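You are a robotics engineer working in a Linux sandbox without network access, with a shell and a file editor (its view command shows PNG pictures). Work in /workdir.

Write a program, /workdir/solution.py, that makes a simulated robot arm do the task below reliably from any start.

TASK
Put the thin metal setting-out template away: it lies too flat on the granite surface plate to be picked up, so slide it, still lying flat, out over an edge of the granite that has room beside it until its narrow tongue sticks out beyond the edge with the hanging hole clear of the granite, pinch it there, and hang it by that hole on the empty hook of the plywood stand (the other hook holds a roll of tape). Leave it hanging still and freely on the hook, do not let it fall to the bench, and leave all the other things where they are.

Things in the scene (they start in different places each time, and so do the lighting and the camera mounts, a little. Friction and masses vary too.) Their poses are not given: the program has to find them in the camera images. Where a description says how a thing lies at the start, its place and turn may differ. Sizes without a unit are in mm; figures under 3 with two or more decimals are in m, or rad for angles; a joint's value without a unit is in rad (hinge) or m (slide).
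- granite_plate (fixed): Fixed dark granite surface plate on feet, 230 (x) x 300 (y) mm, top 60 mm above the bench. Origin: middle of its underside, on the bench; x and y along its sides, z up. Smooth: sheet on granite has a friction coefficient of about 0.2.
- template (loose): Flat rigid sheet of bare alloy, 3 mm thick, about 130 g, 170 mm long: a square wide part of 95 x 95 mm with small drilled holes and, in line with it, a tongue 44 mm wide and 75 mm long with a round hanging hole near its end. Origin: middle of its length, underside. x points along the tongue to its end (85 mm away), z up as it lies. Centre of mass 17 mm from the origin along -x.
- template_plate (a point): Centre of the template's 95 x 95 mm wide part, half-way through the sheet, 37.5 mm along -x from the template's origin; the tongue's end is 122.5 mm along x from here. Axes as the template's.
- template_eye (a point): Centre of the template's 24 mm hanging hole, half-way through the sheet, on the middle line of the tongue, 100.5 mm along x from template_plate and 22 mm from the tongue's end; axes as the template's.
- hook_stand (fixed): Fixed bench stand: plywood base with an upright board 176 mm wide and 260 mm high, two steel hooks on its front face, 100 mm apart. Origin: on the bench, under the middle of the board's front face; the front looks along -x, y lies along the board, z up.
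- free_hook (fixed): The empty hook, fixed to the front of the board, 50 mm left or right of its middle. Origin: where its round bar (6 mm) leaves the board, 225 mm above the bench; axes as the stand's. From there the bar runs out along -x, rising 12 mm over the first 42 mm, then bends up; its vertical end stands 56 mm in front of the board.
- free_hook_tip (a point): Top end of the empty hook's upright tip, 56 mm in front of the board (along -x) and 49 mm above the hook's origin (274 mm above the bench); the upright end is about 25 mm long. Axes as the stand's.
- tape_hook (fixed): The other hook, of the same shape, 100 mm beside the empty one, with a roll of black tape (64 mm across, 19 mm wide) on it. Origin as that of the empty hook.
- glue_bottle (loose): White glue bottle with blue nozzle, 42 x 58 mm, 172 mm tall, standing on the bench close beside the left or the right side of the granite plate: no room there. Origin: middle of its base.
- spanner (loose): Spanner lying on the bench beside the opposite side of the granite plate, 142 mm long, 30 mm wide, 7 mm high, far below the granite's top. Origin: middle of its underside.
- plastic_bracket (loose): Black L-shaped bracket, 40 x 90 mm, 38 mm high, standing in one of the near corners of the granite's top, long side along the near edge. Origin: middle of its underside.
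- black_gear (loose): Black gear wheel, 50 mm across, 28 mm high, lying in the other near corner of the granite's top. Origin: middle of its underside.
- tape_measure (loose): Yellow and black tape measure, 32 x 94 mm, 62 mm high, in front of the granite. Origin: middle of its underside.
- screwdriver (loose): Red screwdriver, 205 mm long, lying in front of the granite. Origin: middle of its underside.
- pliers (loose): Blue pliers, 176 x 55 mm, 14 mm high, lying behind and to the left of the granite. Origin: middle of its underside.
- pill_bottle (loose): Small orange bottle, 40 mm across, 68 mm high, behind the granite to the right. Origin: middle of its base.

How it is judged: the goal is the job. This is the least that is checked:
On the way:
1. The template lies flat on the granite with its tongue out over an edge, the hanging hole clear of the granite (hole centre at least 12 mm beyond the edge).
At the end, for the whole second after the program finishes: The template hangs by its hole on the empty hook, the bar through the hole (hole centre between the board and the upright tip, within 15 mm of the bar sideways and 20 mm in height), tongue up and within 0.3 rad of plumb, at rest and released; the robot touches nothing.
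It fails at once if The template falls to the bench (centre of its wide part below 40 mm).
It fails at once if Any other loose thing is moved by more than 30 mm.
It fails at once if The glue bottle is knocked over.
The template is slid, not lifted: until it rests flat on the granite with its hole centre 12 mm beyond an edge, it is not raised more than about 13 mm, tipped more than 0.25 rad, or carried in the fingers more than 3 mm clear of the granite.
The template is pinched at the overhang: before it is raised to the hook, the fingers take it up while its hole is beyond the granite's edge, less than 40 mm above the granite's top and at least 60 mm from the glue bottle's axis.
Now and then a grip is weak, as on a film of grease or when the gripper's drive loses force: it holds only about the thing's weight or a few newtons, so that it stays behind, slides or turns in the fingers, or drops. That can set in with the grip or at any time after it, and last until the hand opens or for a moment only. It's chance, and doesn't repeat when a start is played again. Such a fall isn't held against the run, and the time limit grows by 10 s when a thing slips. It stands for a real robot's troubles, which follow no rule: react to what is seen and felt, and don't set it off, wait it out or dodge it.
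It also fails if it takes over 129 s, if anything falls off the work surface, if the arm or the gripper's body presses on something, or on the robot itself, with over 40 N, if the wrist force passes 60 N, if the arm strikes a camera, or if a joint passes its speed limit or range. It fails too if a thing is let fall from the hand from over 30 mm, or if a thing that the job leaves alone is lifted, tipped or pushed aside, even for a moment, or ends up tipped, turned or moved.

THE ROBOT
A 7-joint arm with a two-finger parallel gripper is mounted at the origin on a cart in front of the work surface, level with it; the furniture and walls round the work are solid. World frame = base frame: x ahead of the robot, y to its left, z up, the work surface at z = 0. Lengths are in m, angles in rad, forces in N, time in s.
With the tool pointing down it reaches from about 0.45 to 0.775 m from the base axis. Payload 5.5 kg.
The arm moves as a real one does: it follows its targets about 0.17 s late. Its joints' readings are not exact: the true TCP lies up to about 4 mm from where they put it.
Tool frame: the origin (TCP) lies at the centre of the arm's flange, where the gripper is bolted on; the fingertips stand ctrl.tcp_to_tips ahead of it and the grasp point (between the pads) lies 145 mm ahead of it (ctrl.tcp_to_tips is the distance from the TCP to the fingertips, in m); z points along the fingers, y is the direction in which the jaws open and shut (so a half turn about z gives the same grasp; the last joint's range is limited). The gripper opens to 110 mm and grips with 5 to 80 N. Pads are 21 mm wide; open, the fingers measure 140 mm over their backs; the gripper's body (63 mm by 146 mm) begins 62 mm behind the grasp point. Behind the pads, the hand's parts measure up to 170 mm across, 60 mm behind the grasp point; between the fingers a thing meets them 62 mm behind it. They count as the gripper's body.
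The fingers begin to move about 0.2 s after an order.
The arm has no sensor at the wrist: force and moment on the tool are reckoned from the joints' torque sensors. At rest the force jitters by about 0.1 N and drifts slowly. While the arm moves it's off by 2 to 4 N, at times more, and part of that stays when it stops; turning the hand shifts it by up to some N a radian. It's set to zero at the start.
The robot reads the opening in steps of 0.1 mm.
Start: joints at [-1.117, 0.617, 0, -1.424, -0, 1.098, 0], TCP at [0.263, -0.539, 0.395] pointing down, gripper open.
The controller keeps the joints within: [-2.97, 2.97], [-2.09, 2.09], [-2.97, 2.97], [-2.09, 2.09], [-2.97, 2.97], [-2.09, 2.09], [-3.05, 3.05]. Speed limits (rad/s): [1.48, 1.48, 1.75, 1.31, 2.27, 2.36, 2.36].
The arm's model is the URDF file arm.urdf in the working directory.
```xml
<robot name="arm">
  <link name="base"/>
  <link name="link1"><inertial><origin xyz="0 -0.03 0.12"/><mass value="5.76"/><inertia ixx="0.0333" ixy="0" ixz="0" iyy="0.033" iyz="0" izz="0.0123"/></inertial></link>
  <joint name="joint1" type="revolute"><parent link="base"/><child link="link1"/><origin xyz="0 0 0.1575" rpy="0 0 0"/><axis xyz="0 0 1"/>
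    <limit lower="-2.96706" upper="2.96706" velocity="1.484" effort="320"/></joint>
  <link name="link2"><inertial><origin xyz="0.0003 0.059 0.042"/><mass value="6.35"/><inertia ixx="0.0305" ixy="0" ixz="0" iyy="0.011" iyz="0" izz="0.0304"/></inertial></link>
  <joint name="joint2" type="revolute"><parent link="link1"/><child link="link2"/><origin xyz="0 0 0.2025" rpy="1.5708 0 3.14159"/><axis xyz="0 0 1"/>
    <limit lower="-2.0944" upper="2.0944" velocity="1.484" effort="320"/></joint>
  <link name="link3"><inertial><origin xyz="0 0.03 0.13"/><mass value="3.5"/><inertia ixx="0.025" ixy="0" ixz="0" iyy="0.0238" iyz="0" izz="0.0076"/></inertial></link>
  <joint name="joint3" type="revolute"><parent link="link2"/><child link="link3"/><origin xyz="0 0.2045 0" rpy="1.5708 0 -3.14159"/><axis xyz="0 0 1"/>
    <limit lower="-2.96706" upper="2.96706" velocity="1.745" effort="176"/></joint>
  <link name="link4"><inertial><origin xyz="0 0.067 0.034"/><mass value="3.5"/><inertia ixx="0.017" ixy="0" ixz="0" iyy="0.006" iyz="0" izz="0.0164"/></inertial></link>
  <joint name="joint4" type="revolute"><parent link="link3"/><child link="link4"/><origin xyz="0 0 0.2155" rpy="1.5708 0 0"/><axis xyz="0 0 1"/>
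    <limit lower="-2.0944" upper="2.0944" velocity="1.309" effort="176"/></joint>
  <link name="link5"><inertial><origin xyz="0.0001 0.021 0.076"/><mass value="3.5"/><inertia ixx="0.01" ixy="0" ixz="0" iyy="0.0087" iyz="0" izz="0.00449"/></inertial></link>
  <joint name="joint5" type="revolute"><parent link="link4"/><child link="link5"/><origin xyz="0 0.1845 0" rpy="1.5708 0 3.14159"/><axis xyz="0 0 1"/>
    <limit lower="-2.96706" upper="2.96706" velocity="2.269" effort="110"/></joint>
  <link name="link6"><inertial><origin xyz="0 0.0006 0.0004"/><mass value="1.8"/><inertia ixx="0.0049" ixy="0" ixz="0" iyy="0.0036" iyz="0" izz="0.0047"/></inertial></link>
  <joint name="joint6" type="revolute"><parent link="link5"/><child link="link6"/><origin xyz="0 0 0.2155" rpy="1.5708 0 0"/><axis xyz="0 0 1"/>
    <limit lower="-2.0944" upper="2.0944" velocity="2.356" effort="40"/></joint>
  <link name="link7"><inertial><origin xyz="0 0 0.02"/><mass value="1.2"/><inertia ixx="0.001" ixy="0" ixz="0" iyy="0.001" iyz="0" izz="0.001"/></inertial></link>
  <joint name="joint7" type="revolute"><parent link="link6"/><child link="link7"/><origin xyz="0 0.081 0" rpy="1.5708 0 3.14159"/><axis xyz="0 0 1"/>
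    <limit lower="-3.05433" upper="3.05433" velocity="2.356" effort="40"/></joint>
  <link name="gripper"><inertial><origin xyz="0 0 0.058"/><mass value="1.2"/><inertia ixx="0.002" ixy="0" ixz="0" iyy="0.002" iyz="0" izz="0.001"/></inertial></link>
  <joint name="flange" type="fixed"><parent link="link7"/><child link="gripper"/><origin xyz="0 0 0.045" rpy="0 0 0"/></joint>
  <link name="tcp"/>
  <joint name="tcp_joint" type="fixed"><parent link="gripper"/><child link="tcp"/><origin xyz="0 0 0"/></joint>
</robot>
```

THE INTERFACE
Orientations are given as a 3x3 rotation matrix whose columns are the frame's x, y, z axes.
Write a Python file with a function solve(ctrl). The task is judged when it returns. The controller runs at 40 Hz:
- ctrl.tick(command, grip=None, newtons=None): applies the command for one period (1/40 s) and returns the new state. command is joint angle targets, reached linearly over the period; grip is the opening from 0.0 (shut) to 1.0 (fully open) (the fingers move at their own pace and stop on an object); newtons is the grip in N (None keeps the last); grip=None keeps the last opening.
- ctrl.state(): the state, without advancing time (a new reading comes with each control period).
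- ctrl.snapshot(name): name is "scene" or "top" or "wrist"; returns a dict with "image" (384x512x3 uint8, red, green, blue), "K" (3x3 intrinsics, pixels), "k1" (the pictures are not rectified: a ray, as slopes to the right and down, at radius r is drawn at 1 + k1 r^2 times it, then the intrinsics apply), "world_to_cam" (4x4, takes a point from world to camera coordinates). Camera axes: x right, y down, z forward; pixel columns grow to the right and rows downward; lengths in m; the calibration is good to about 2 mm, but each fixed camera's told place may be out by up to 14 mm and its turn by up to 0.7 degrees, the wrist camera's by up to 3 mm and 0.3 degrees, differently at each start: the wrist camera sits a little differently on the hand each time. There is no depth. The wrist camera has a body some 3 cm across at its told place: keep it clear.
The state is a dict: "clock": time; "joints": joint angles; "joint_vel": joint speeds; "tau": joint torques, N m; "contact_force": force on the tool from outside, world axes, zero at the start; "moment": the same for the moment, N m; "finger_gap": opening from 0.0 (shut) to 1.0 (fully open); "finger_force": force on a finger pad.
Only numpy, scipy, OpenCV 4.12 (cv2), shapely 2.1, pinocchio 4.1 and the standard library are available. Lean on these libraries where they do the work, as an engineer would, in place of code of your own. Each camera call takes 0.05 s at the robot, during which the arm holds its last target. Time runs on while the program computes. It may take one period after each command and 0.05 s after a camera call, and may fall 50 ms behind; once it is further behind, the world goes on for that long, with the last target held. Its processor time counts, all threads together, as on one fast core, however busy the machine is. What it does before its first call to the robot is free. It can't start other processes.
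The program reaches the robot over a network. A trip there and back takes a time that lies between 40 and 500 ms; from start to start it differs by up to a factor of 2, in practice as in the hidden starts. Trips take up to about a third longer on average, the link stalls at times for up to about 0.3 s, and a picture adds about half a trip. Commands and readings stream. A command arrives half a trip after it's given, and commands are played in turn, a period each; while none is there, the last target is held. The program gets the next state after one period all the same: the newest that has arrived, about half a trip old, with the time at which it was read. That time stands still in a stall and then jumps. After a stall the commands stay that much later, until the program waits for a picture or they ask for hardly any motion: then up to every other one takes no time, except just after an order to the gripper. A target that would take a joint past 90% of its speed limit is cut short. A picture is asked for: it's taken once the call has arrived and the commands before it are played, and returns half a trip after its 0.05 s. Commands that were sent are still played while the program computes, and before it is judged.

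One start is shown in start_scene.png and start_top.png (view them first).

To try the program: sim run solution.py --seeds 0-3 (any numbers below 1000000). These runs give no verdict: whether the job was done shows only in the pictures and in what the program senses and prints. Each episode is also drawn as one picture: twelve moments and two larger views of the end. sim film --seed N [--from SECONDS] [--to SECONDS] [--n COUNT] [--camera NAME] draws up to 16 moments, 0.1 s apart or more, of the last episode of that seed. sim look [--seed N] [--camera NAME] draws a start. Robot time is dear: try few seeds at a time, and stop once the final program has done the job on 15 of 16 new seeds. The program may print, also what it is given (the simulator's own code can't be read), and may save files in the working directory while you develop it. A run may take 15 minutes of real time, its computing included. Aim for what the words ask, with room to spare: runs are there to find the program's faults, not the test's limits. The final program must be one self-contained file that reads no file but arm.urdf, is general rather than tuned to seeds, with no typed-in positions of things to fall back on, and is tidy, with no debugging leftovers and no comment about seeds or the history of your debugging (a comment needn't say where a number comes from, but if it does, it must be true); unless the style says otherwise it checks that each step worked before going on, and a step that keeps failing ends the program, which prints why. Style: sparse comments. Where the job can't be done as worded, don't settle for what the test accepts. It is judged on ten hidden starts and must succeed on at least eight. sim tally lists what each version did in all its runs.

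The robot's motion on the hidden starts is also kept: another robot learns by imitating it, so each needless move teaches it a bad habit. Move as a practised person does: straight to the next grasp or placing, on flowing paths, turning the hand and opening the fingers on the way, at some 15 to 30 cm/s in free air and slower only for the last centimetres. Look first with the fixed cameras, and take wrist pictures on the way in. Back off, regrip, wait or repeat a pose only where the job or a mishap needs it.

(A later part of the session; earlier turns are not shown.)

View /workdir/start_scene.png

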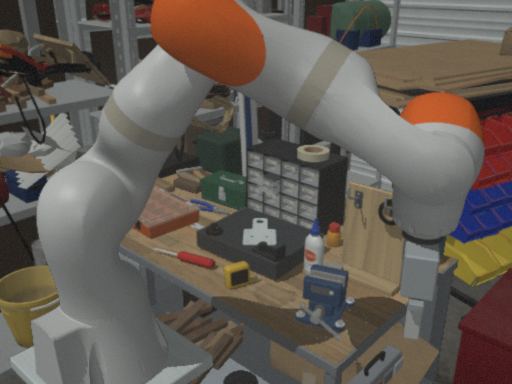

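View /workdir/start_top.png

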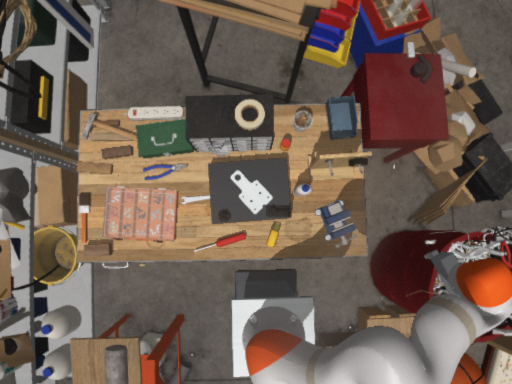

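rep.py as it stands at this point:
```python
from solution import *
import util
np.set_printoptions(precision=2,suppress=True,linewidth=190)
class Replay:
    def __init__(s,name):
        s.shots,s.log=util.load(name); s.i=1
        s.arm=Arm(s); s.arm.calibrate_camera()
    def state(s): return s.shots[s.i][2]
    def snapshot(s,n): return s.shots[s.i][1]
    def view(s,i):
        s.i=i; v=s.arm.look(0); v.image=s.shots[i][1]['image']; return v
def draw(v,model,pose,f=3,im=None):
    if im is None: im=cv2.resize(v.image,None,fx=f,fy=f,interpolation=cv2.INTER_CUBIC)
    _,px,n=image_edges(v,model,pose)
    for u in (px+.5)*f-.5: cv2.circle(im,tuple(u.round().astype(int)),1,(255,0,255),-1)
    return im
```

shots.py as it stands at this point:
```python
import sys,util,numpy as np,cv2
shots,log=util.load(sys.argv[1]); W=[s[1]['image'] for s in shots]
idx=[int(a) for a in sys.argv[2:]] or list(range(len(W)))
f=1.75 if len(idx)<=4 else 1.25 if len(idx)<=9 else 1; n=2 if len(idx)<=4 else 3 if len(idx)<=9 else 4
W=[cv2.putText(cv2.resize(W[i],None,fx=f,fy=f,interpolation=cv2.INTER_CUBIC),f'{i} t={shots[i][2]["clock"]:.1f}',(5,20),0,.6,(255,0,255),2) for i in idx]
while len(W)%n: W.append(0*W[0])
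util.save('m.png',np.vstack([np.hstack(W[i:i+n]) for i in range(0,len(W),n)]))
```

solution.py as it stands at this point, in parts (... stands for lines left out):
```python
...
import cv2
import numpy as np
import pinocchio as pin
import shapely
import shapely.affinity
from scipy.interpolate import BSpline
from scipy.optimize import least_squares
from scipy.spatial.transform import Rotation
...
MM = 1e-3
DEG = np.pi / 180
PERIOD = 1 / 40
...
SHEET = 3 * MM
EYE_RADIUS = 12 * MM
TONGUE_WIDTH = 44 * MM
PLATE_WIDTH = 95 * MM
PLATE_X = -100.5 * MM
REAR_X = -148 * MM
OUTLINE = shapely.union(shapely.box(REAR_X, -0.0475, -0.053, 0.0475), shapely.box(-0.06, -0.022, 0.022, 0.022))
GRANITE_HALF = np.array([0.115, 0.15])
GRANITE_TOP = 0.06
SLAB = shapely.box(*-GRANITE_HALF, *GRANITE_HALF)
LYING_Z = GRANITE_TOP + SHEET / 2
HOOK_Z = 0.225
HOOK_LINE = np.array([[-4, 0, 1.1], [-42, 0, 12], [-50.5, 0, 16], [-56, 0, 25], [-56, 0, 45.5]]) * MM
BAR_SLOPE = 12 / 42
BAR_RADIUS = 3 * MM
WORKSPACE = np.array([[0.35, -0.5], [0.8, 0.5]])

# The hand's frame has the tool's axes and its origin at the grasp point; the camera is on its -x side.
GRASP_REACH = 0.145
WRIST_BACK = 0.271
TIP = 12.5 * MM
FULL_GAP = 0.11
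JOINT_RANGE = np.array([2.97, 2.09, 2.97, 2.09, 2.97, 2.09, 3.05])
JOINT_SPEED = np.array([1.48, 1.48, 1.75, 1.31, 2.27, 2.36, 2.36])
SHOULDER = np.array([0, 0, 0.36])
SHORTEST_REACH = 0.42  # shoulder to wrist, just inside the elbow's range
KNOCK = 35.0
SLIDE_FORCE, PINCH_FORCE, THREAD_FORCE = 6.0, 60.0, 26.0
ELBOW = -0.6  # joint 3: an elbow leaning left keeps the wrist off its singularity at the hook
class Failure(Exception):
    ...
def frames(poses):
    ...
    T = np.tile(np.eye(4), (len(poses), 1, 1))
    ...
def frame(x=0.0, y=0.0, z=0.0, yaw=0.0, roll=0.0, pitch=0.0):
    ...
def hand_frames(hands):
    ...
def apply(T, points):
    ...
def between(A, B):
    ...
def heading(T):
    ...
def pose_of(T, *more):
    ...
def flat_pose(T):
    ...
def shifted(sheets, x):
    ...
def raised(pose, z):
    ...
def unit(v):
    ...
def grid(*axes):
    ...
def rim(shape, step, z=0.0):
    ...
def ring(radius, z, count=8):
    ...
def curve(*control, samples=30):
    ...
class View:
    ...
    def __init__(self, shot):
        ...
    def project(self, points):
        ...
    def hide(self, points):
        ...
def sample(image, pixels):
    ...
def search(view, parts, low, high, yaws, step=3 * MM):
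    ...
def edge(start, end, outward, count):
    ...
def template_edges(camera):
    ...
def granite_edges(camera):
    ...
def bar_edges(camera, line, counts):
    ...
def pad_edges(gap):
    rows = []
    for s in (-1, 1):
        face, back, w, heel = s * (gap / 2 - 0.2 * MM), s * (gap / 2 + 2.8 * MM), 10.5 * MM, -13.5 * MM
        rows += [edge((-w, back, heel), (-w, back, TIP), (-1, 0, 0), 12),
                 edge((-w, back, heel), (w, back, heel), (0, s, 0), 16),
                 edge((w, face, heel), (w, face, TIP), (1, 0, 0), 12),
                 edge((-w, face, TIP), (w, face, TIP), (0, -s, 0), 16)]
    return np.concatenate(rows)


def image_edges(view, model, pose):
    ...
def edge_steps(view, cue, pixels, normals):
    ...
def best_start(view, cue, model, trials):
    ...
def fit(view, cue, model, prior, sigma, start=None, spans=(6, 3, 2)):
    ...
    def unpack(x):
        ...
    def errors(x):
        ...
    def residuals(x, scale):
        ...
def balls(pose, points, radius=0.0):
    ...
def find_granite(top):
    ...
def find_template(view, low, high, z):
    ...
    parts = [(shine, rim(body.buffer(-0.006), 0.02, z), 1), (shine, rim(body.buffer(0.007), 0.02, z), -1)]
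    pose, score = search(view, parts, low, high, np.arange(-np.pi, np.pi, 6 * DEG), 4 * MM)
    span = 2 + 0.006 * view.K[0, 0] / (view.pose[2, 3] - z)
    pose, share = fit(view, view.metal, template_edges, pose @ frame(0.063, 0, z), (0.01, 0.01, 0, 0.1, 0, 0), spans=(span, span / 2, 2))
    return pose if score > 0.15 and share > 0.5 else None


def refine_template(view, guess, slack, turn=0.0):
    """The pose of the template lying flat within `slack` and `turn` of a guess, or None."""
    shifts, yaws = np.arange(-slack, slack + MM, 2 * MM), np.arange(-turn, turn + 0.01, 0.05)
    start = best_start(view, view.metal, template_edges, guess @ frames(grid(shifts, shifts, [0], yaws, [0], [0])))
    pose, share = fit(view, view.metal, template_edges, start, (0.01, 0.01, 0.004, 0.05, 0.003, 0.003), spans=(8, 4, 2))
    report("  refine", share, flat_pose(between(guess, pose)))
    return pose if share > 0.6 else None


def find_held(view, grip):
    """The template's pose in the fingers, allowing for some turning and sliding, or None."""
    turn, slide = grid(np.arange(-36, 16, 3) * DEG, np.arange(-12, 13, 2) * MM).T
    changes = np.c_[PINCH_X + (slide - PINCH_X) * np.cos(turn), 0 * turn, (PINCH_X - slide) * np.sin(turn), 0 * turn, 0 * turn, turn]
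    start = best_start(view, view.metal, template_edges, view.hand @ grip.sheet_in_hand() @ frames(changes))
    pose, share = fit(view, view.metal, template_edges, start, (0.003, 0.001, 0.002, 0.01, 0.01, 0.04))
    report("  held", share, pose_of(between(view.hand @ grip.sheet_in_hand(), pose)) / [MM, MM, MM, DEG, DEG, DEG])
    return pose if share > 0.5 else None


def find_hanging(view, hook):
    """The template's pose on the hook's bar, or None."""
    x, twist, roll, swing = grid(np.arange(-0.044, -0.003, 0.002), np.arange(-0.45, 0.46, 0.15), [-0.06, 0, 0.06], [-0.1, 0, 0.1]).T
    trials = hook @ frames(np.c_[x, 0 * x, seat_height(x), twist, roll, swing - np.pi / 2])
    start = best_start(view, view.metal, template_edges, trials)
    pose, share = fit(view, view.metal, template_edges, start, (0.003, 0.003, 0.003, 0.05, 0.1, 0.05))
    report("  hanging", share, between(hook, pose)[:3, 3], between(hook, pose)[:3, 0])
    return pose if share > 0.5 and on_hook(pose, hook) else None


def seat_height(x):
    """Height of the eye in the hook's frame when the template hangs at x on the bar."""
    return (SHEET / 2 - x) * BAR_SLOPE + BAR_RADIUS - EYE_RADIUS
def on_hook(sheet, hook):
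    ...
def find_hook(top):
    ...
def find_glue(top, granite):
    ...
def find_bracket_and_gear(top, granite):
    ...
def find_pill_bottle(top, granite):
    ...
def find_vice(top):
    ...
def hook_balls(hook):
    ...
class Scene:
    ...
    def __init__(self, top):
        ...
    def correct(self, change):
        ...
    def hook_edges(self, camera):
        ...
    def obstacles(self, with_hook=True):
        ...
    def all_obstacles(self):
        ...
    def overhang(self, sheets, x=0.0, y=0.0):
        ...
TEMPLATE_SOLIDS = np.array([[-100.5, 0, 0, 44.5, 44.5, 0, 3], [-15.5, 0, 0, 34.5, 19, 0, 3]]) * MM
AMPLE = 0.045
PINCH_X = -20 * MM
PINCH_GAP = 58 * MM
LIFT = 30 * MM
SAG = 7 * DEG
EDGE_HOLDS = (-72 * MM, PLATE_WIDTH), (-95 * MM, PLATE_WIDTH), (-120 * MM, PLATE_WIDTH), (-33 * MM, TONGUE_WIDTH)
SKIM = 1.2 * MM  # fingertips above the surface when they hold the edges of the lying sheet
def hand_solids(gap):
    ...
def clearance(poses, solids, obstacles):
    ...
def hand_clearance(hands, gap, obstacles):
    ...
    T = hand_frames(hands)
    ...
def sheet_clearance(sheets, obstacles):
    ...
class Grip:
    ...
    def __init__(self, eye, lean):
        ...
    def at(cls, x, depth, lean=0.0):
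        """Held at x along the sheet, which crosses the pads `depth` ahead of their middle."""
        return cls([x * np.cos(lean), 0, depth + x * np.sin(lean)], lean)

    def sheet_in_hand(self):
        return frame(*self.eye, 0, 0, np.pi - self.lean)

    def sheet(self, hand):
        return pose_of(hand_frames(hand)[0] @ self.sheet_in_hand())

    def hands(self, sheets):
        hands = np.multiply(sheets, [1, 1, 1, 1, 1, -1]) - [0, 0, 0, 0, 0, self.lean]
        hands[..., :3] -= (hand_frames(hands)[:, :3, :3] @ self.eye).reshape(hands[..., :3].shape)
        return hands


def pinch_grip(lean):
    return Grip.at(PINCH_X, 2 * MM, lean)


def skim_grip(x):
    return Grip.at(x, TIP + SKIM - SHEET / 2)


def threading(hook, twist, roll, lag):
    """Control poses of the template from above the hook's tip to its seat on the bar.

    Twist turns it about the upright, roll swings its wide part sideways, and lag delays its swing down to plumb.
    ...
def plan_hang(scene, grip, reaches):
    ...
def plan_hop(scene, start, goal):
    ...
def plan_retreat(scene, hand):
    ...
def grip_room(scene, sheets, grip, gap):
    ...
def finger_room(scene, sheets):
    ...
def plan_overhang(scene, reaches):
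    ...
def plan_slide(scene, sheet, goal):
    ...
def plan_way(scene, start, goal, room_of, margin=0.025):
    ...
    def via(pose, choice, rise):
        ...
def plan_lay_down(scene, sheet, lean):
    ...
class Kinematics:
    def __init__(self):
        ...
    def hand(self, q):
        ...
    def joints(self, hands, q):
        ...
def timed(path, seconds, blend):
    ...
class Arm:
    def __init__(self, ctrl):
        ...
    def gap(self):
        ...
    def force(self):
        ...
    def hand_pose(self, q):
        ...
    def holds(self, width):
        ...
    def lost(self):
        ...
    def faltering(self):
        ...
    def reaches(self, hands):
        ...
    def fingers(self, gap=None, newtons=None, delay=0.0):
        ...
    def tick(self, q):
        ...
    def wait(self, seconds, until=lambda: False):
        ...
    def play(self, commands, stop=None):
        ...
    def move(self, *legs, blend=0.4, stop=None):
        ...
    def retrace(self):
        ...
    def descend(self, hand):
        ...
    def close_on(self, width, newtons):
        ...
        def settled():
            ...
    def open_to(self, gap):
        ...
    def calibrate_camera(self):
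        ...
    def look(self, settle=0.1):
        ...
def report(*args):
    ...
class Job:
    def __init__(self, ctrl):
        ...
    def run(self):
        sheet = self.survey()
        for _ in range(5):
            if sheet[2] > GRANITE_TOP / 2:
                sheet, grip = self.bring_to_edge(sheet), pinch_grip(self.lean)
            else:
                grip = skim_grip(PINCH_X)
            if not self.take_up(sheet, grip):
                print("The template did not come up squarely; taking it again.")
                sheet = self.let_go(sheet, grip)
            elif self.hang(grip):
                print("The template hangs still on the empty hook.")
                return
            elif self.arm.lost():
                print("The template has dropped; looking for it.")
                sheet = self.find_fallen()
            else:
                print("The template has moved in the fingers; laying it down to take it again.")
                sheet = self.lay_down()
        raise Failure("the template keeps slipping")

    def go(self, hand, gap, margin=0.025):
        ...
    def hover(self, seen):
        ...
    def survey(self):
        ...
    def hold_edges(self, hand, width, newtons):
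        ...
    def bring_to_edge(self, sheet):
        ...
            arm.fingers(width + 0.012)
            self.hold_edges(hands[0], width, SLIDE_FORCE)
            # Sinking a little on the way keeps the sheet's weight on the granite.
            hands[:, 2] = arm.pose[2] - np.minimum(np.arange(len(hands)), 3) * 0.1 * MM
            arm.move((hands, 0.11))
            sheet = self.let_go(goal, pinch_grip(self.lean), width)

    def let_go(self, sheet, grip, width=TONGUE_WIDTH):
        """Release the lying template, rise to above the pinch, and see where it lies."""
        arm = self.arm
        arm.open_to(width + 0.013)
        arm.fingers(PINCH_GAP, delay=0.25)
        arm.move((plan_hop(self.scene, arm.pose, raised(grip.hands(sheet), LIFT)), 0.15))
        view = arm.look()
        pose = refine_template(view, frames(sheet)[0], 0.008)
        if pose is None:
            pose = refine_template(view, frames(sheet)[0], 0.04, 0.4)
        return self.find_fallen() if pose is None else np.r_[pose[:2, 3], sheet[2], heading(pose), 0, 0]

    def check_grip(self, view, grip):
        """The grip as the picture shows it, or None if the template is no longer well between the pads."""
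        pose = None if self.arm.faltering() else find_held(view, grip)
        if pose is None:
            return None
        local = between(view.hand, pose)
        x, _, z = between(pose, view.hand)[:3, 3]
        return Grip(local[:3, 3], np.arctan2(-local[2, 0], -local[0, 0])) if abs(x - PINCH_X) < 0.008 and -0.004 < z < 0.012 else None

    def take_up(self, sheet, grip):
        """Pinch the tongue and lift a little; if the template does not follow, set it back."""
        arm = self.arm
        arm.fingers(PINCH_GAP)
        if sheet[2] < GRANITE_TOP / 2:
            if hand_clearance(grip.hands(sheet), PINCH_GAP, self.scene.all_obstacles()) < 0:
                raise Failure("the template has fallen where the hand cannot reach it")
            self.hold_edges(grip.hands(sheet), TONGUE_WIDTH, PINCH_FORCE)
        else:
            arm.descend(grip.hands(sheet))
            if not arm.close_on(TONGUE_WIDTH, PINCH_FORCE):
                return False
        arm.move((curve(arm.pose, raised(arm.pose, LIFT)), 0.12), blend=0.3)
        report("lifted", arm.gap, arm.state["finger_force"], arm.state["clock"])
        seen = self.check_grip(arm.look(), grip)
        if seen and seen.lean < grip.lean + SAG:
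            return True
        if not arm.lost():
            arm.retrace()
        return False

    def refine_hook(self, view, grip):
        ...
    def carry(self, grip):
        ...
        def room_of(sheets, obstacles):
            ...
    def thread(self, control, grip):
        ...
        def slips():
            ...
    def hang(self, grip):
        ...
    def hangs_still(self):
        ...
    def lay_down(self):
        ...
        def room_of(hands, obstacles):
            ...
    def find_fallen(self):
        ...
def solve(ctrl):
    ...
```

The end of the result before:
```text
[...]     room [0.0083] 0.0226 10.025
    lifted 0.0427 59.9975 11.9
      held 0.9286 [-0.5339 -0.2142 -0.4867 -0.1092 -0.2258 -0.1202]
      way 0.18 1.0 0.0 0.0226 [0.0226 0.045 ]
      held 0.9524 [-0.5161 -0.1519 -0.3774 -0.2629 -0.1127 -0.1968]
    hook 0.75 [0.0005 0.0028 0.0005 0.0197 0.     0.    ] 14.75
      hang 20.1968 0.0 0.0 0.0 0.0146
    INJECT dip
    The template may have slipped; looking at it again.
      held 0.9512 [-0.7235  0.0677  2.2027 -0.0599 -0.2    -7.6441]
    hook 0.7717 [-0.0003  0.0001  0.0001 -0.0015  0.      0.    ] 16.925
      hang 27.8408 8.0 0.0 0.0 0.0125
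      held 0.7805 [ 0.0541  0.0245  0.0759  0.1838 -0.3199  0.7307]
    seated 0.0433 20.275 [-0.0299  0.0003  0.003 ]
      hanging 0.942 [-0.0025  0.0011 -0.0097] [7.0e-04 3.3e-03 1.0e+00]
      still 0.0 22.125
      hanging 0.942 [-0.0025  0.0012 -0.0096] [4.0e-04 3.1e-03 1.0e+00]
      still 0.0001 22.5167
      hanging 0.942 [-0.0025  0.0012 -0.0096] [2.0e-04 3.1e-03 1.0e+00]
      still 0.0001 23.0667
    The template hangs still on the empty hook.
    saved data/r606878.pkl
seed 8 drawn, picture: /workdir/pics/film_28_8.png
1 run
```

```bash
cd /workdir && mk(){ (cat solution.py wrap.py; echo "_SHOT,_AT,_LEN,_KIND,_BACK=$2"; cat inj.py) > dev_$1.py; }; mk d "5,50,6,'drop',60"; sim run dev_d.py --seeds 9,11 | cut -c1-170; cat > t22.py <<'EOF'
from rep import *
import solution
ims=[]
for f,i in (('r712694',4),('r767661',4)):
    r=Replay(f'data/{f}.pkl'); v=r.view(i); g=pinch_grip(20*DEG); p=find_held(v,g)
    ims.append(np.hstack([draw(v,template_edges,p,4)[700:1400,650:1450],draw(v,template_edges,v.hand@g.sheet_in_hand(),4)[700:1400,650:1450]]))
util.save('m.png',np.vstack(ims))
EOF
python t22.py
```

View /workdir/m.png

```text
seed 9: ran (21.36 s, 0.38 s of it while the program computed)
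  peaks (forces smoothed over 0.04 s; joint_speed as a share of its limit): {'wrist_N': 5.55, 'joint_speed': 0.7}
  printed:
    vice 2.2041 [ 0.517  -0.2205  0.      0.3384  0.      0.    ]
      way 0.0 0.0 0.0 0.045 [0.045 0.045]
      refine 0.971 [-0.0133  0.0075  0.0004 -0.0004  0.      0.    ]
      hang 0.0 -4.0 0.0 0.0 0.0101
      hang 10.0 0.0 0.0 0.0 0.0149
      hang 20.0 0.0 0.0 0.0 0.014
    survey 0.7778 [5.396e-01 8.950e-02 4.000e-04 6.210e-02 0.000e+00 0.000e+00] [ 0.6669 -0.2139  0.2254  0.1217  0.      0.    ] 1 [ 0.5425 -0.1142  0.0619 -1.8087  0.  
    room [-0.228] -0.0119 4.3583
    edges True 2.695 6.125
      refine 0.7763 [-0.0006  0.0017  0.0001  0.0092  0.      0.    ]
    room [0.0082] 0.0195 10.2
    lifted 0.0427 59.9977 12.125
      held 0.9048 [-0.3839 -0.1772 -0.352  -0.1897 -0.1263 -0.2776]
      way 0.18 0.0 0.0 0.0256 [0.0276 0.045 ]
    INJECT drop
    The template has dropped; looking for it.
      way 0.0 0.0 0.0 0.045 [0.045 0.045]
      way 0.0 2.0 2.0 0.022 [0.045 0.022]
      refine 0.9348 [ 0.0009  0.0019  0.0056 -0.0057  0.      0.    ]
    Stopped: the template has fallen where the hand cannot reach it
    saved data/r781877.pkl
seed 11: ran (21.54 s, 0.27 s of it while the program computed)
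  peaks (forces smoothed over 0.04 s; joint_speed as a share of its limit): {'wrist_N': 5.97, 'joint_speed': 0.69}
  printed:
    vice 2.2063 [ 0.4885 -0.227   0.      0.3384  0.      0.    ]
      way 0.0 0.0 2.0 0.045 [0.045 0.045]
      refine 1.0 [ 0.0166  0.0036  0.0002 -0.0083  0.      0.    ]
      hang 0.0 0.0 0.0 0.0 0.0158
      hang 10.0 0.0 0.0 0.0 0.0149
      hang 20.0 0.0 0.0 0.0 0.014
    survey 0.8028 [5.228e-01 8.620e-02 2.000e-04 5.610e-02 0.000e+00 0.000e+00] [ 0.6689 -0.2172  0.2252 -0.0065  0.      0.    ] 1 [ 0.5245 -0.1175  0.0617 -1.8147  0.  
    room [-0.1825] -0.0304 4.2917
    edges True 2.9209 6.0417
      refine 0.76 [0.0009 0.0019 0.0025 0.0088 0.     0.    ]
    room [0.0097] 0.028 9.825
    lifted 0.0427 59.9962 11.7583
      held 0.9512 [-1.3581 -0.1032 -0.1732 -0.1654 -0.1914 -0.2198]
      way 0.0 0.0 0.0 0.0261 [0.0283 0.045 ]
    INJECT drop
    The template has dropped; looking for it.
      way 0.0 0.0 0.0 0.045 [0.045 0.045]
      way 0.0 0.0 0.0 0.045 [0.045 0.045]
      refine 0.8551 [0.0011 0.001  0.0022 0.0021 0.     0.    ]
    Stopped: the template has fallen where the hand cannot reach it
    saved data/r565261.pkl
seed 9 drawn, picture: /workdir/pics/film_32_9.png
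seed 11 drawn, picture: /workdir/pics/film_32_11.png
2 run
  held 0.975 [-0.25 -0.26  1.03  0.05 -0.04  5.62]
  held 0.9024 [-1.54  0.09  0.71 -0.38 -0.08  5.58]
```

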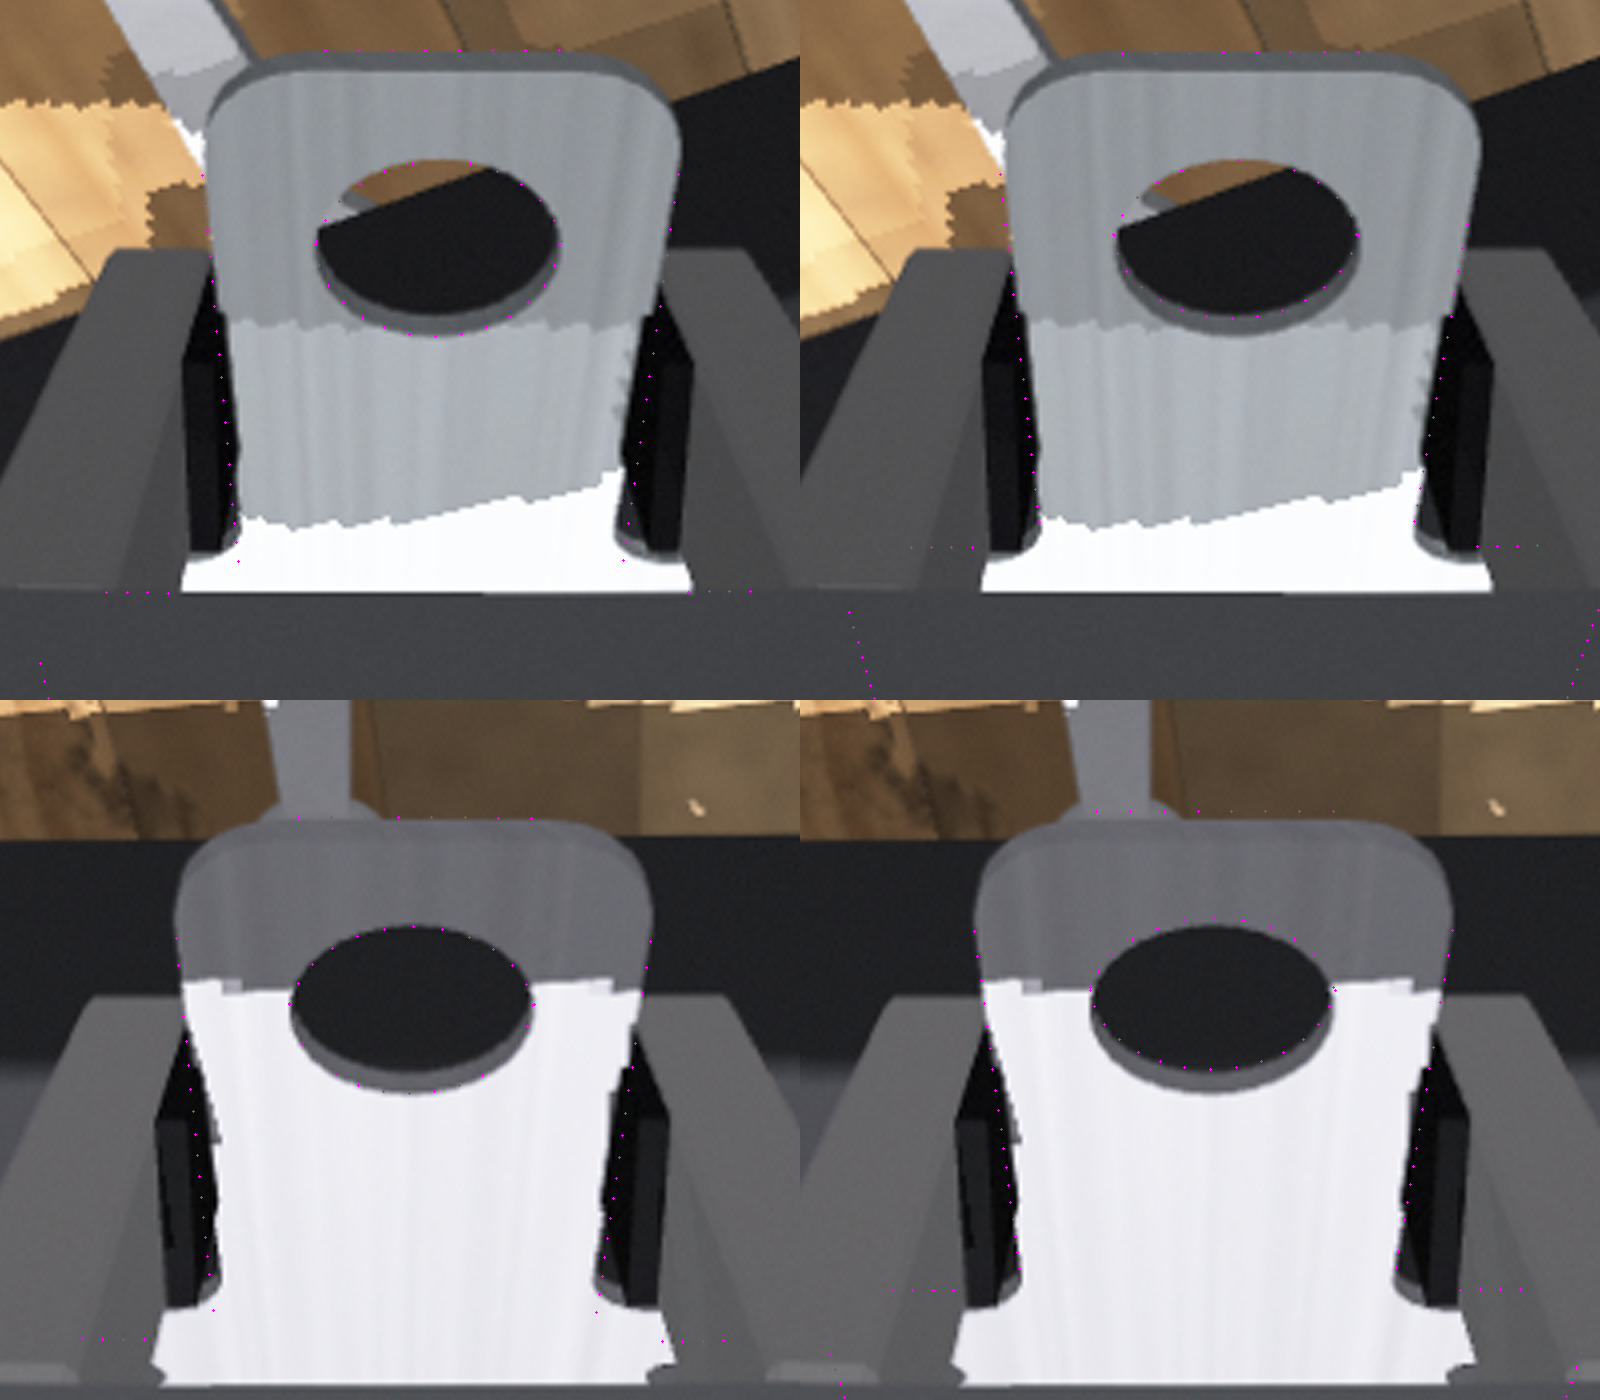

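```bash
cd /workdir && python shots.py data/r781877.pkl 5 6 && cp m.png m1.png && python shots.py data/r565261.pkl 5 6 && python -c "
import cv2,numpy as np
cv2.imwrite('m.png',np.vstack([cv2.imread('m1.png'),cv2.imread('m.png')]))"
cat > t23.py <<'EOF'
from rep import *
import solution,glob,os
solution.report=lambda *a:None
L=[]
for f in 'r792838 r041020 r767661 r605103 r605092 r756164 r603919 r712694 r332116 r606878 r781877 r565261'.split():
    r=Replay(f'data/{f}.pkl')
    for i in range(2,len(r.shots)):
        if r.shots[i][0]!='wrist' or abs(r.shots[i][2]['finger_gap']*110-43)>1: continue
        row=[]
        for mode in range(3):
            v=r.view(i); g=pinch_grip(20*DEG)
            if mode==1: v.metal=90*np.log1p(v.metal/50)
            if mode==2: v.metal=60*np.log1p(v.metal/25)
            p=find_held(v,g); row+= [np.nan]*3 if p is None else list((pose_of(between(v.hand@g.sheet_in_hand(),p))/[MM,MM,MM,DEG,DEG,DEG])[[0,2,5]])
        print(f,i,np.array(row))
EOF
python t23.py
```

View /workdir/m.png

```text
r792838 4 [-0.31 -0.29 -0.16 -0.27 -0.27 -0.18 -0.26 -0.27 -0.16]
r792838 5 [-0.32 -0.25 -0.24 -0.29 -0.23 -0.25 -0.29 -0.25 -0.28]
r792838 6 [-0.48 -0.49  0.06 -0.53 -0.55  0.18 -0.52 -0.54  0.16]
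r041020 4 [-0.13 -0.42 -0.23 -0.05 -0.36 -0.24 -0.04 -0.35 -0.23]
r041020 5 [-0.28 -0.57 -0.43 -0.33 -0.62 -0.26 -0.34 -0.62 -0.25]
r041020 6 [-0.21 -0.41 -0.05 -0.23 -0.42  0.1  -0.21 -0.42  0.09]
r767661 4 [-1.54  0.71  5.58 -1.55  0.7   5.53 -1.56 -0.82 -0.14]
r767661 5 [-1.35 -0.5  -0.3  -1.38 -0.49 -0.19 -1.34 -0.45 -0.22]
r767661 6 [-1.8  -0.66  1.47 -1.66 -0.65  1.03 -1.58 -0.58  1.01]
r605103 4 [-0.6  -0.35 -0.62 -0.51 -0.27 -0.61 -0.49 -0.26 -0.67]
r605103 5 [-0.59 -0.33 -0.58 -0.7  -0.47 -0.49 -0.72 -0.5  -0.49]
r605103 6 [ -1.52   2.73 -11.85  -1.53   2.69 -11.88  -1.53   2.69 -11.9 ]
r605092 4 [-0.41 -0.56 -0.31 -0.31 -0.44 -0.47 -0.28 -0.41 -0.48]
r605092 5 [-0.54 -0.67 -0.24 -0.53 -0.66 -0.32 -0.52 -0.65 -0.35]
r605092 6 [-0.27 -0.45 -0.25 -0.25 -0.46 -0.31 -0.25 -0.47 -0.32]
r756164 4 [-0.18 -0.65 -0.68 -0.13 -0.62 -0.73 -0.12 -0.61 -0.75]
r756164 5 [ 0.4  -0.01 -0.87  0.5   0.04 -0.92  0.59  0.16 -0.86]
r756164 6 [-0.36 -0.98  0.08 -0.32 -0.96  0.01 -0.3  -0.95 -0.01]
r603919 4 [-0.41 -0.41  0.04 -0.35 -0.36  0.02 -0.32 -0.33  0.01]
r603919 5 [ -2.     2.53 -11.81  -1.95   2.57 -11.89  -1.91   2.6  -11.92]
r603919 6 [ -2.15   2.28 -11.77  -2.87   1.6  -11.2   -2.51   1.94 -11.47]
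r603919 7 [ -1.85   2.52 -11.03  -2.03   2.33 -10.82  -1.68   2.7  -10.95]
r712694 4 [-0.25  1.03  5.62 -0.22 -0.51 -0.24 -0.19 -0.48 -0.27]
r712694 6 [-0.07  1.09  5.48 -0.03 -0.43 -0.27 -0.01 -0.41 -0.25]
r712694 7 [-0.21 -0.52 -0.32 -0.19 -0.48 -0.35 -0.23 -0.53 -0.3 ]
r712694 8 [-0.41 -0.71  0.69 -0.36 -0.71  0.59 -0.34 -0.7   0.55]
r332116 4 [-0.19 -0.91 -0.44 -0.11 -0.81 -0.4  -0.1  -0.8  -0.4 ]
r332116 8 [-0.22 -0.99 -2.83 -0.18 -0.94 -2.98 -0.2  -0.96 -3.04]
r332116 9 [-0.24 -0.87 -3.16 -0.16 -0.82 -3.18 -0.15 -0.82 -3.18]
r332116 10 [-0.34 -1.03 -2.66 -0.29 -1.01 -2.74 -0.36 -1.07 -2.68]
r606878 4 [-0.53 -0.49 -0.12 -0.59 -0.56 -0.04 -0.58 -0.56 -0.01]
r606878 5 [-0.52 -0.38 -0.2  -0.57 -0.49 -0.34 -0.6  -0.53 -0.37]
r606878 6 [-1.23  1.84 -7.85 -1.21  1.81 -7.89 -1.23  1.78 -7.91]
r606878 7 [-1.25  1.87 -7.03 -1.06  2.02 -7.28 -1.06  2.03 -7.29]
r781877 4 [-0.38 -0.35 -0.28 -0.31 -0.27 -0.3  -0.33 -0.28 -0.32]
r565261 4 [-1.36 -0.17 -0.22 -1.29 -0.11 -0.26 -1.25 -0.08 -0.29]
```

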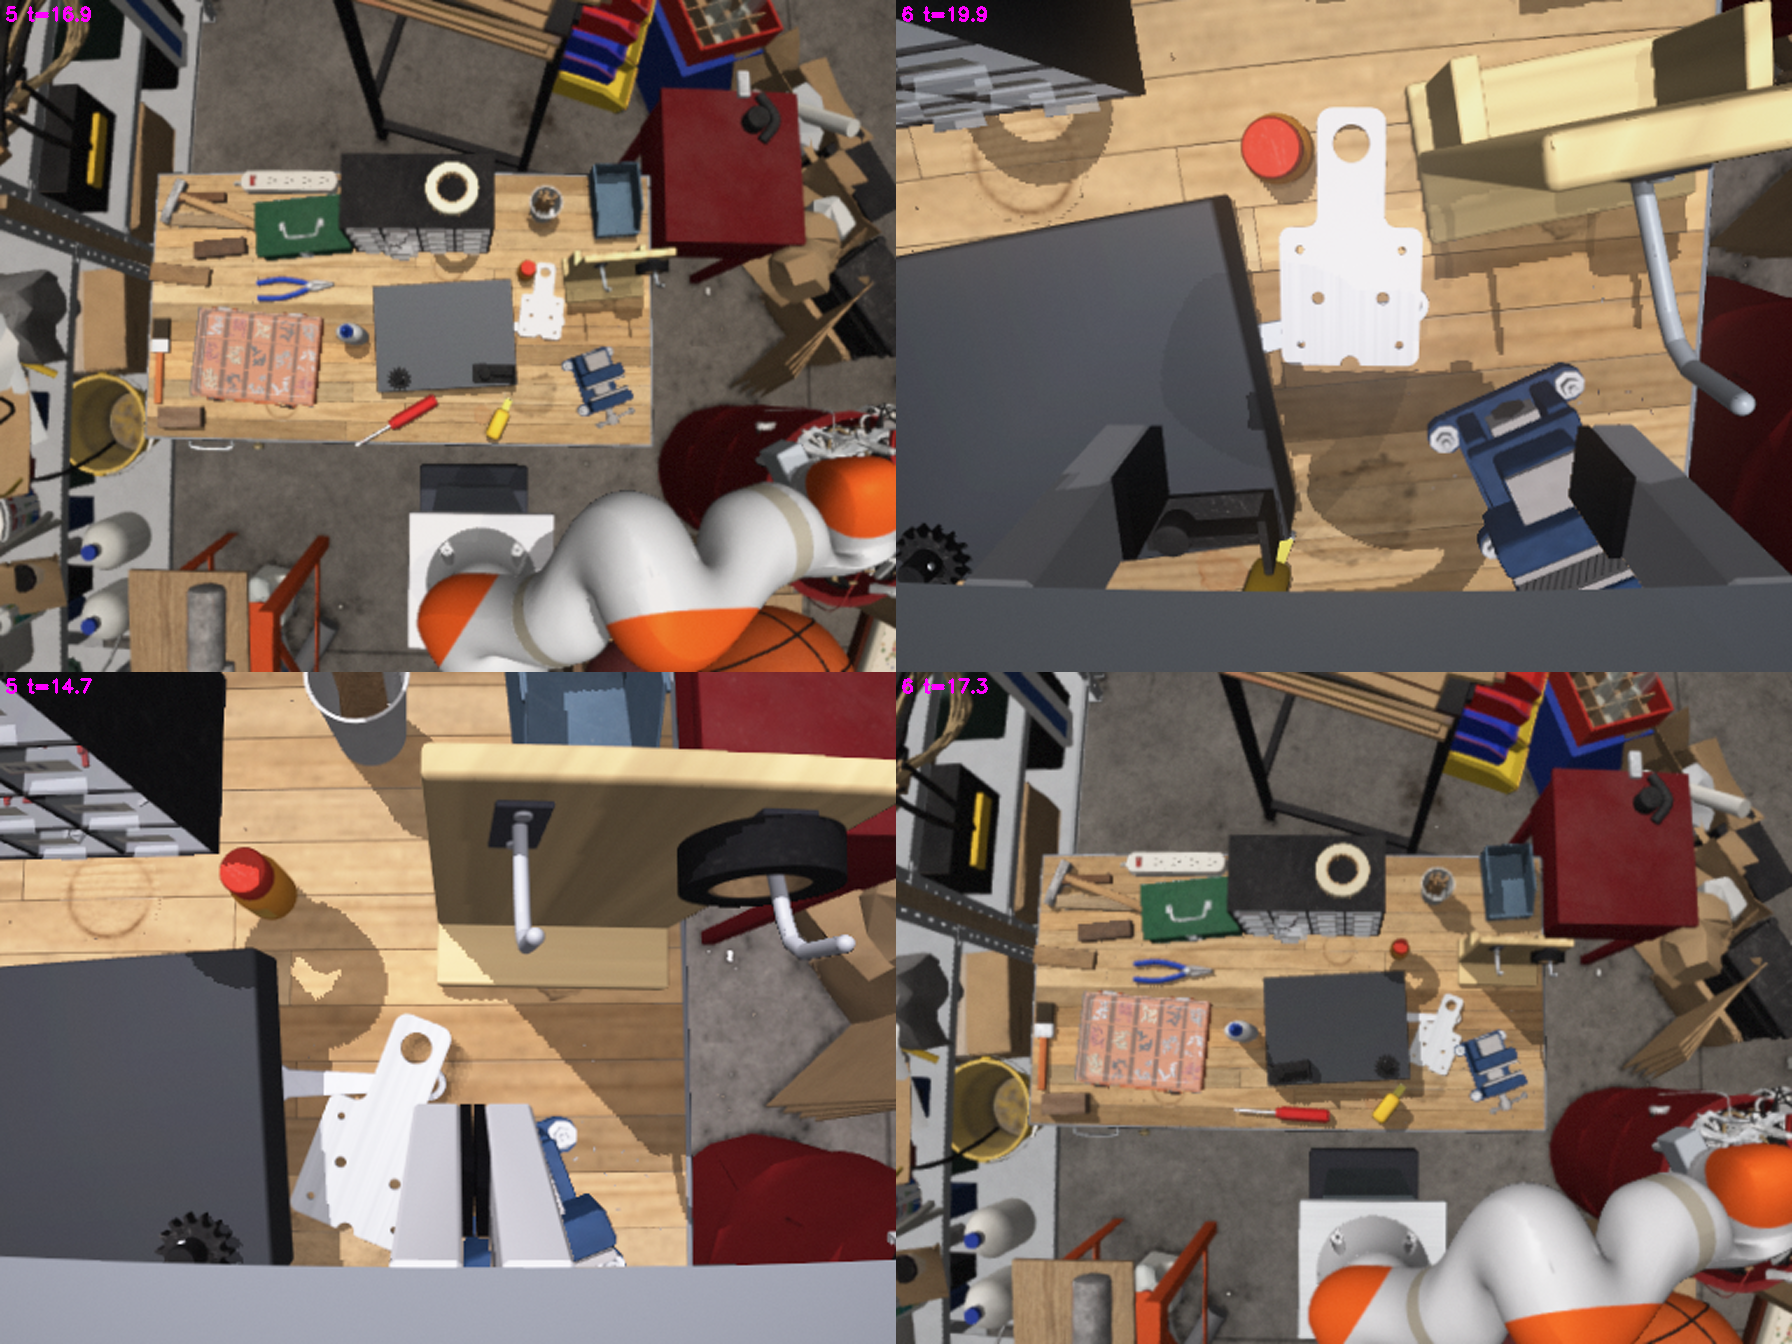

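```bash
cd /workdir && python - <<'EOF'
s=open('solution.py').read()
def rep(old,new,n=1):
    global s
    assert s.count(old)==n,(s.count(old),old)
    s=s.replace(old,new)
def block(start,end,new):
    global s
    a=s.index(start); b=s.index(end,a); s=s[:a]+new+s[b:]

block("def refine_template(","def find_hanging(",'''def refine_template(view, guess, slack, turn=0.0):
    """The pose of the lying template within `slack` and `turn` of a guess, or None."""
    shifts, yaws = np.arange(-slack, slack + MM, 2 * MM), np.arange(-turn, turn + 0.01, 0.05)
    start = best_start(view, view.metal, template_edges, guess @ frames(grid(shifts, shifts, [0], yaws, [0], [0])))
    tilt = 0.05 if on_bench(guess[:3, 3]) else 0.003
    pose, share = fit(view, view.metal, template_edges, start, (0.01, 0.01, 0.004, 0.05, tilt, tilt), spans=(8, 4, 2))
    report("  refine", share, pose_of(between(guess, pose)))
    return pose if share > 0.6 else None


def on_bench(sheet):
    return sheet[2] < GRANITE_TOP / 2


def find_held(view, grip):
    """The template's pose in the fingers, allowing for some turning and sliding, or None."""
    turn, slide = grid(np.arange(-36, 16, 3) * DEG, np.arange(-12, 13, 2) * MM).T
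    x, zero = grip.pads()[0], np.zeros(len(turn))
    changes = np.c_[x + (slide - x) * np.cos(turn), zero, (x - slide) * np.sin(turn), zero, zero, turn]
    shade_proof = 60 * np.log1p(view.metal / 25)
    start = best_start(view, shade_proof, template_edges, view.hand @ grip.sheet_in_hand() @ frames(changes))
    pose, share = fit(view, shade_proof, template_edges, start, (0.003, 0.001, 0.002, 0.01, 0.01, 0.04))
    report("  held", share, pose_of(between(view.hand @ grip.sheet_in_hand(), pose)) / [MM, MM, MM, DEG, DEG, DEG])
    return pose if share > 0.5 else None


''')
rep('''    def sheet(self, hand):''','''    def pads(self):
        """The middle of the pads in the template's frame."""
        return np.linalg.inv(self.sheet_in_hand())[:3, 3]

    def sheet(self, hand):''')
rep('''def skim_grip(x):
    return Grip.at(x, TIP + SKIM - SHEET / 2)
''','''def skim_grip(x, lean=0.0):
    lowest = TIP * np.cos(lean) + PAD_WIDTH / 2 * np.sin(lean)
    return Grip.at(x, (lowest + SKIM - SHEET / 2) / np.cos(lean), lean)
''')
rep("TIP = 12.5 * MM\n","TIP = 12.5 * MM\nPAD_WIDTH = 21 * MM\n")
rep("10.5 * MM, -13.5 * MM","PAD_WIDTH / 2, -13.5 * MM")
rep('''        x, _, z = between(pose, view.hand)[:3, 3]
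        return Grip(local[:3, 3], np.arctan2(-local[2, 0], -local[0, 0])) if abs(x - PINCH_X) < 0.008 and -0.004 < z < 0.012 else None
''','''        seen = Grip(local[:3, 3], np.arctan2(-local[2, 0], -local[0, 0]))
        return seen if np.linalg.norm(seen.pads() - grip.pads()) < 0.007 else None
''')
rep('''            if sheet[2] > GRANITE_TOP / 2:
                sheet, grip = self.bring_to_edge(sheet), pinch_grip(self.lean)
            else:
                grip = skim_grip(PINCH_X)
''','''            if on_bench(sheet):
                sheet, grip = self.reach_to_bench(sheet)
            else:
                sheet, grip = self.bring_to_edge(sheet), pinch_grip(self.lean)
''')
rep('''        if sheet[2] < GRANITE_TOP / 2:
            if hand_clearance(grip.hands(sheet), PINCH_GAP, self.scene.all_obstacles()) < 0:
                raise Failure("the template has fallen where the hand cannot reach it")
''','''        if on_bench(sheet):
''')
rep('''    def let_go(self''','''    def reach_to_bench(self, sheet):
        """Go to just above the tongue of the fallen template; its pose as seen from there, and the grip."""
        obstacles = self.scene.all_obstacles()

        def room(grip):
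            hands = [raised(grip.hands(sheet), z) for z in (0, 0.03, 0.06)]
            return min(hand_clearance(hands, PINCH_GAP, obstacles).min(), 0.005)

        grip = max((skim_grip(x * MM, lean * DEG) for lean, x in grid([0, 7, 14], [-36, -20])), key=room)
        if room(grip) < 0:
            raise Failure("the template has fallen where the hand cannot reach it")
        self.go(raised(grip.hands(sheet), LIFT), PINCH_GAP)
        pose = refine_template(self.arm.look(), frames(sheet)[0], 0.008)
        if pose is None:
            raise Failure("the wrist camera does not show the fallen template")
        return pose_of(pose), grip

    def let_go(self''')
open('solution.py','w').write(s)
EOF
mk(){ (cat solution.py wrap.py; echo "_SHOT,_AT,_LEN,_KIND,_BACK=$2"; cat inj.py) > dev_$1.py; }; mk d "5,50,6,'drop',60"; sim run dev_d.py --seeds 11,8 | cut -c1-170
```

```text
seed 11: ran (21.73 s, 0.41 s of it while the program computed)
  peaks (forces smoothed over 0.04 s; joint_speed as a share of its limit): {'wrist_N': 5.98, 'joint_speed': 0.69}
  printed:
    vice 2.2063 [ 0.4885 -0.227   0.      0.3384  0.      0.    ]
      way 0.0 0.0 2.0 0.045 [0.045 0.045]
      refine 1.0 [ 0.0166  0.0036  0.0002 -0.0083 -0.0007 -0.0021]
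      hang 0.0 0.0 0.0 0.0 0.0158
      hang 10.0 0.0 0.0 0.0 0.0149
      hang 20.0 0.0 0.0 0.0 0.014
    survey 0.8028 [5.228e-01 8.620e-02 2.000e-04 5.600e-02 0.000e+00 0.000e+00] [ 0.6688 -0.2173  0.2252 -0.0066  0.      0.    ] 1 [ 0.5245 -0.1175  0.0617 -1.8148  0.  
    room [-0.1825] -0.0304 4.2833
    edges True 4.1532 6.15
      refine 0.7733 [ 0.0009  0.0019  0.0025  0.0088 -0.001   0.0047]
    room [0.0097] 0.028 9.9333
    lifted 0.0427 59.9967 11.8583
      held 0.9512 [-1.2649 -0.0889 -0.0862 -0.1411 -0.194  -0.2588]
      way 0.0 0.0 0.0 0.0261 [0.0283 0.045 ]
    INJECT drop
    The template has dropped; looking for it.
      way 0.0 0.0 0.0 0.045 [0.045 0.045]
      way 0.0 0.0 0.0 0.045 [0.045 0.045]
      refine 0.913 [ 0.0005  0.0011  0.0088  0.0027  0.0067 -0.0627]
    Stopped: the template has fallen where the hand cannot reach it
    saved data/r565261.pkl
seed 8: ran (20.7 s, 0.36 s of it while the program computed)
  peaks (forces smoothed over 0.04 s; joint_speed as a share of its limit): {'wrist_N': 5.45, 'joint_speed': 0.69}
  printed:
    vice 2.1782 [ 0.5035 -0.232   0.      0.3684  0.      0.    ]
      way 0.0 0.0 0.0 0.045 [0.045 0.045]
      refine 1.0 [ 0.0038  0.0084  0.0003 -0.0071 -0.0006 -0.0033]
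      hang 0.0 16.0 0.0 0.0 0.0105
      hang 10.0 0.0 0.0 0.0 0.0149
      hang 20.0 0.0 0.0 0.0 0.014
    survey 0.8507 [ 5.63e-01  8.79e-02  3.00e-04 -3.07e-02  0.00e+00  0.00e+00] [ 0.6787 -0.2797  0.2253 -0.0602  0.      0.    ] -1 [ 0.552  -0.1153  0.0618 -1.9015  0. 
    room [-0.2092] -0.0143 4.225
    edges True 2.1962 5.9
      refine 0.8267 [-0.0008  0.0017  0.0001  0.0107 -0.0003  0.0016]
    room [0.0081] 0.0226 9.8417
    lifted 0.0427 59.9978 11.7917
      held 0.9302 [-0.371  -0.2091 -0.55   -0.1301 -0.1982  0.1068]
      way 0.18 1.0 0.0 0.0225 [0.0226 0.045 ]
    INJECT drop
    The template has dropped; looking for it.
      way 0.0 0.0 0.0 0.045 [0.045 0.045]
      way 0.26 2.0 2.0 0.0338 [0.045  0.0338]
      refine 0.9493 [-0.0029  0.0021  0.013   0.0042  0.0432 -0.0786]
    Stopped: the template has fallen where the hand cannot reach it
    saved data/r606878.pkl
seed 8 drawn, picture: /workdir/pics/film_34_8.png
seed 11 drawn, picture: /workdir/pics/film_34_11.png
2 run
```

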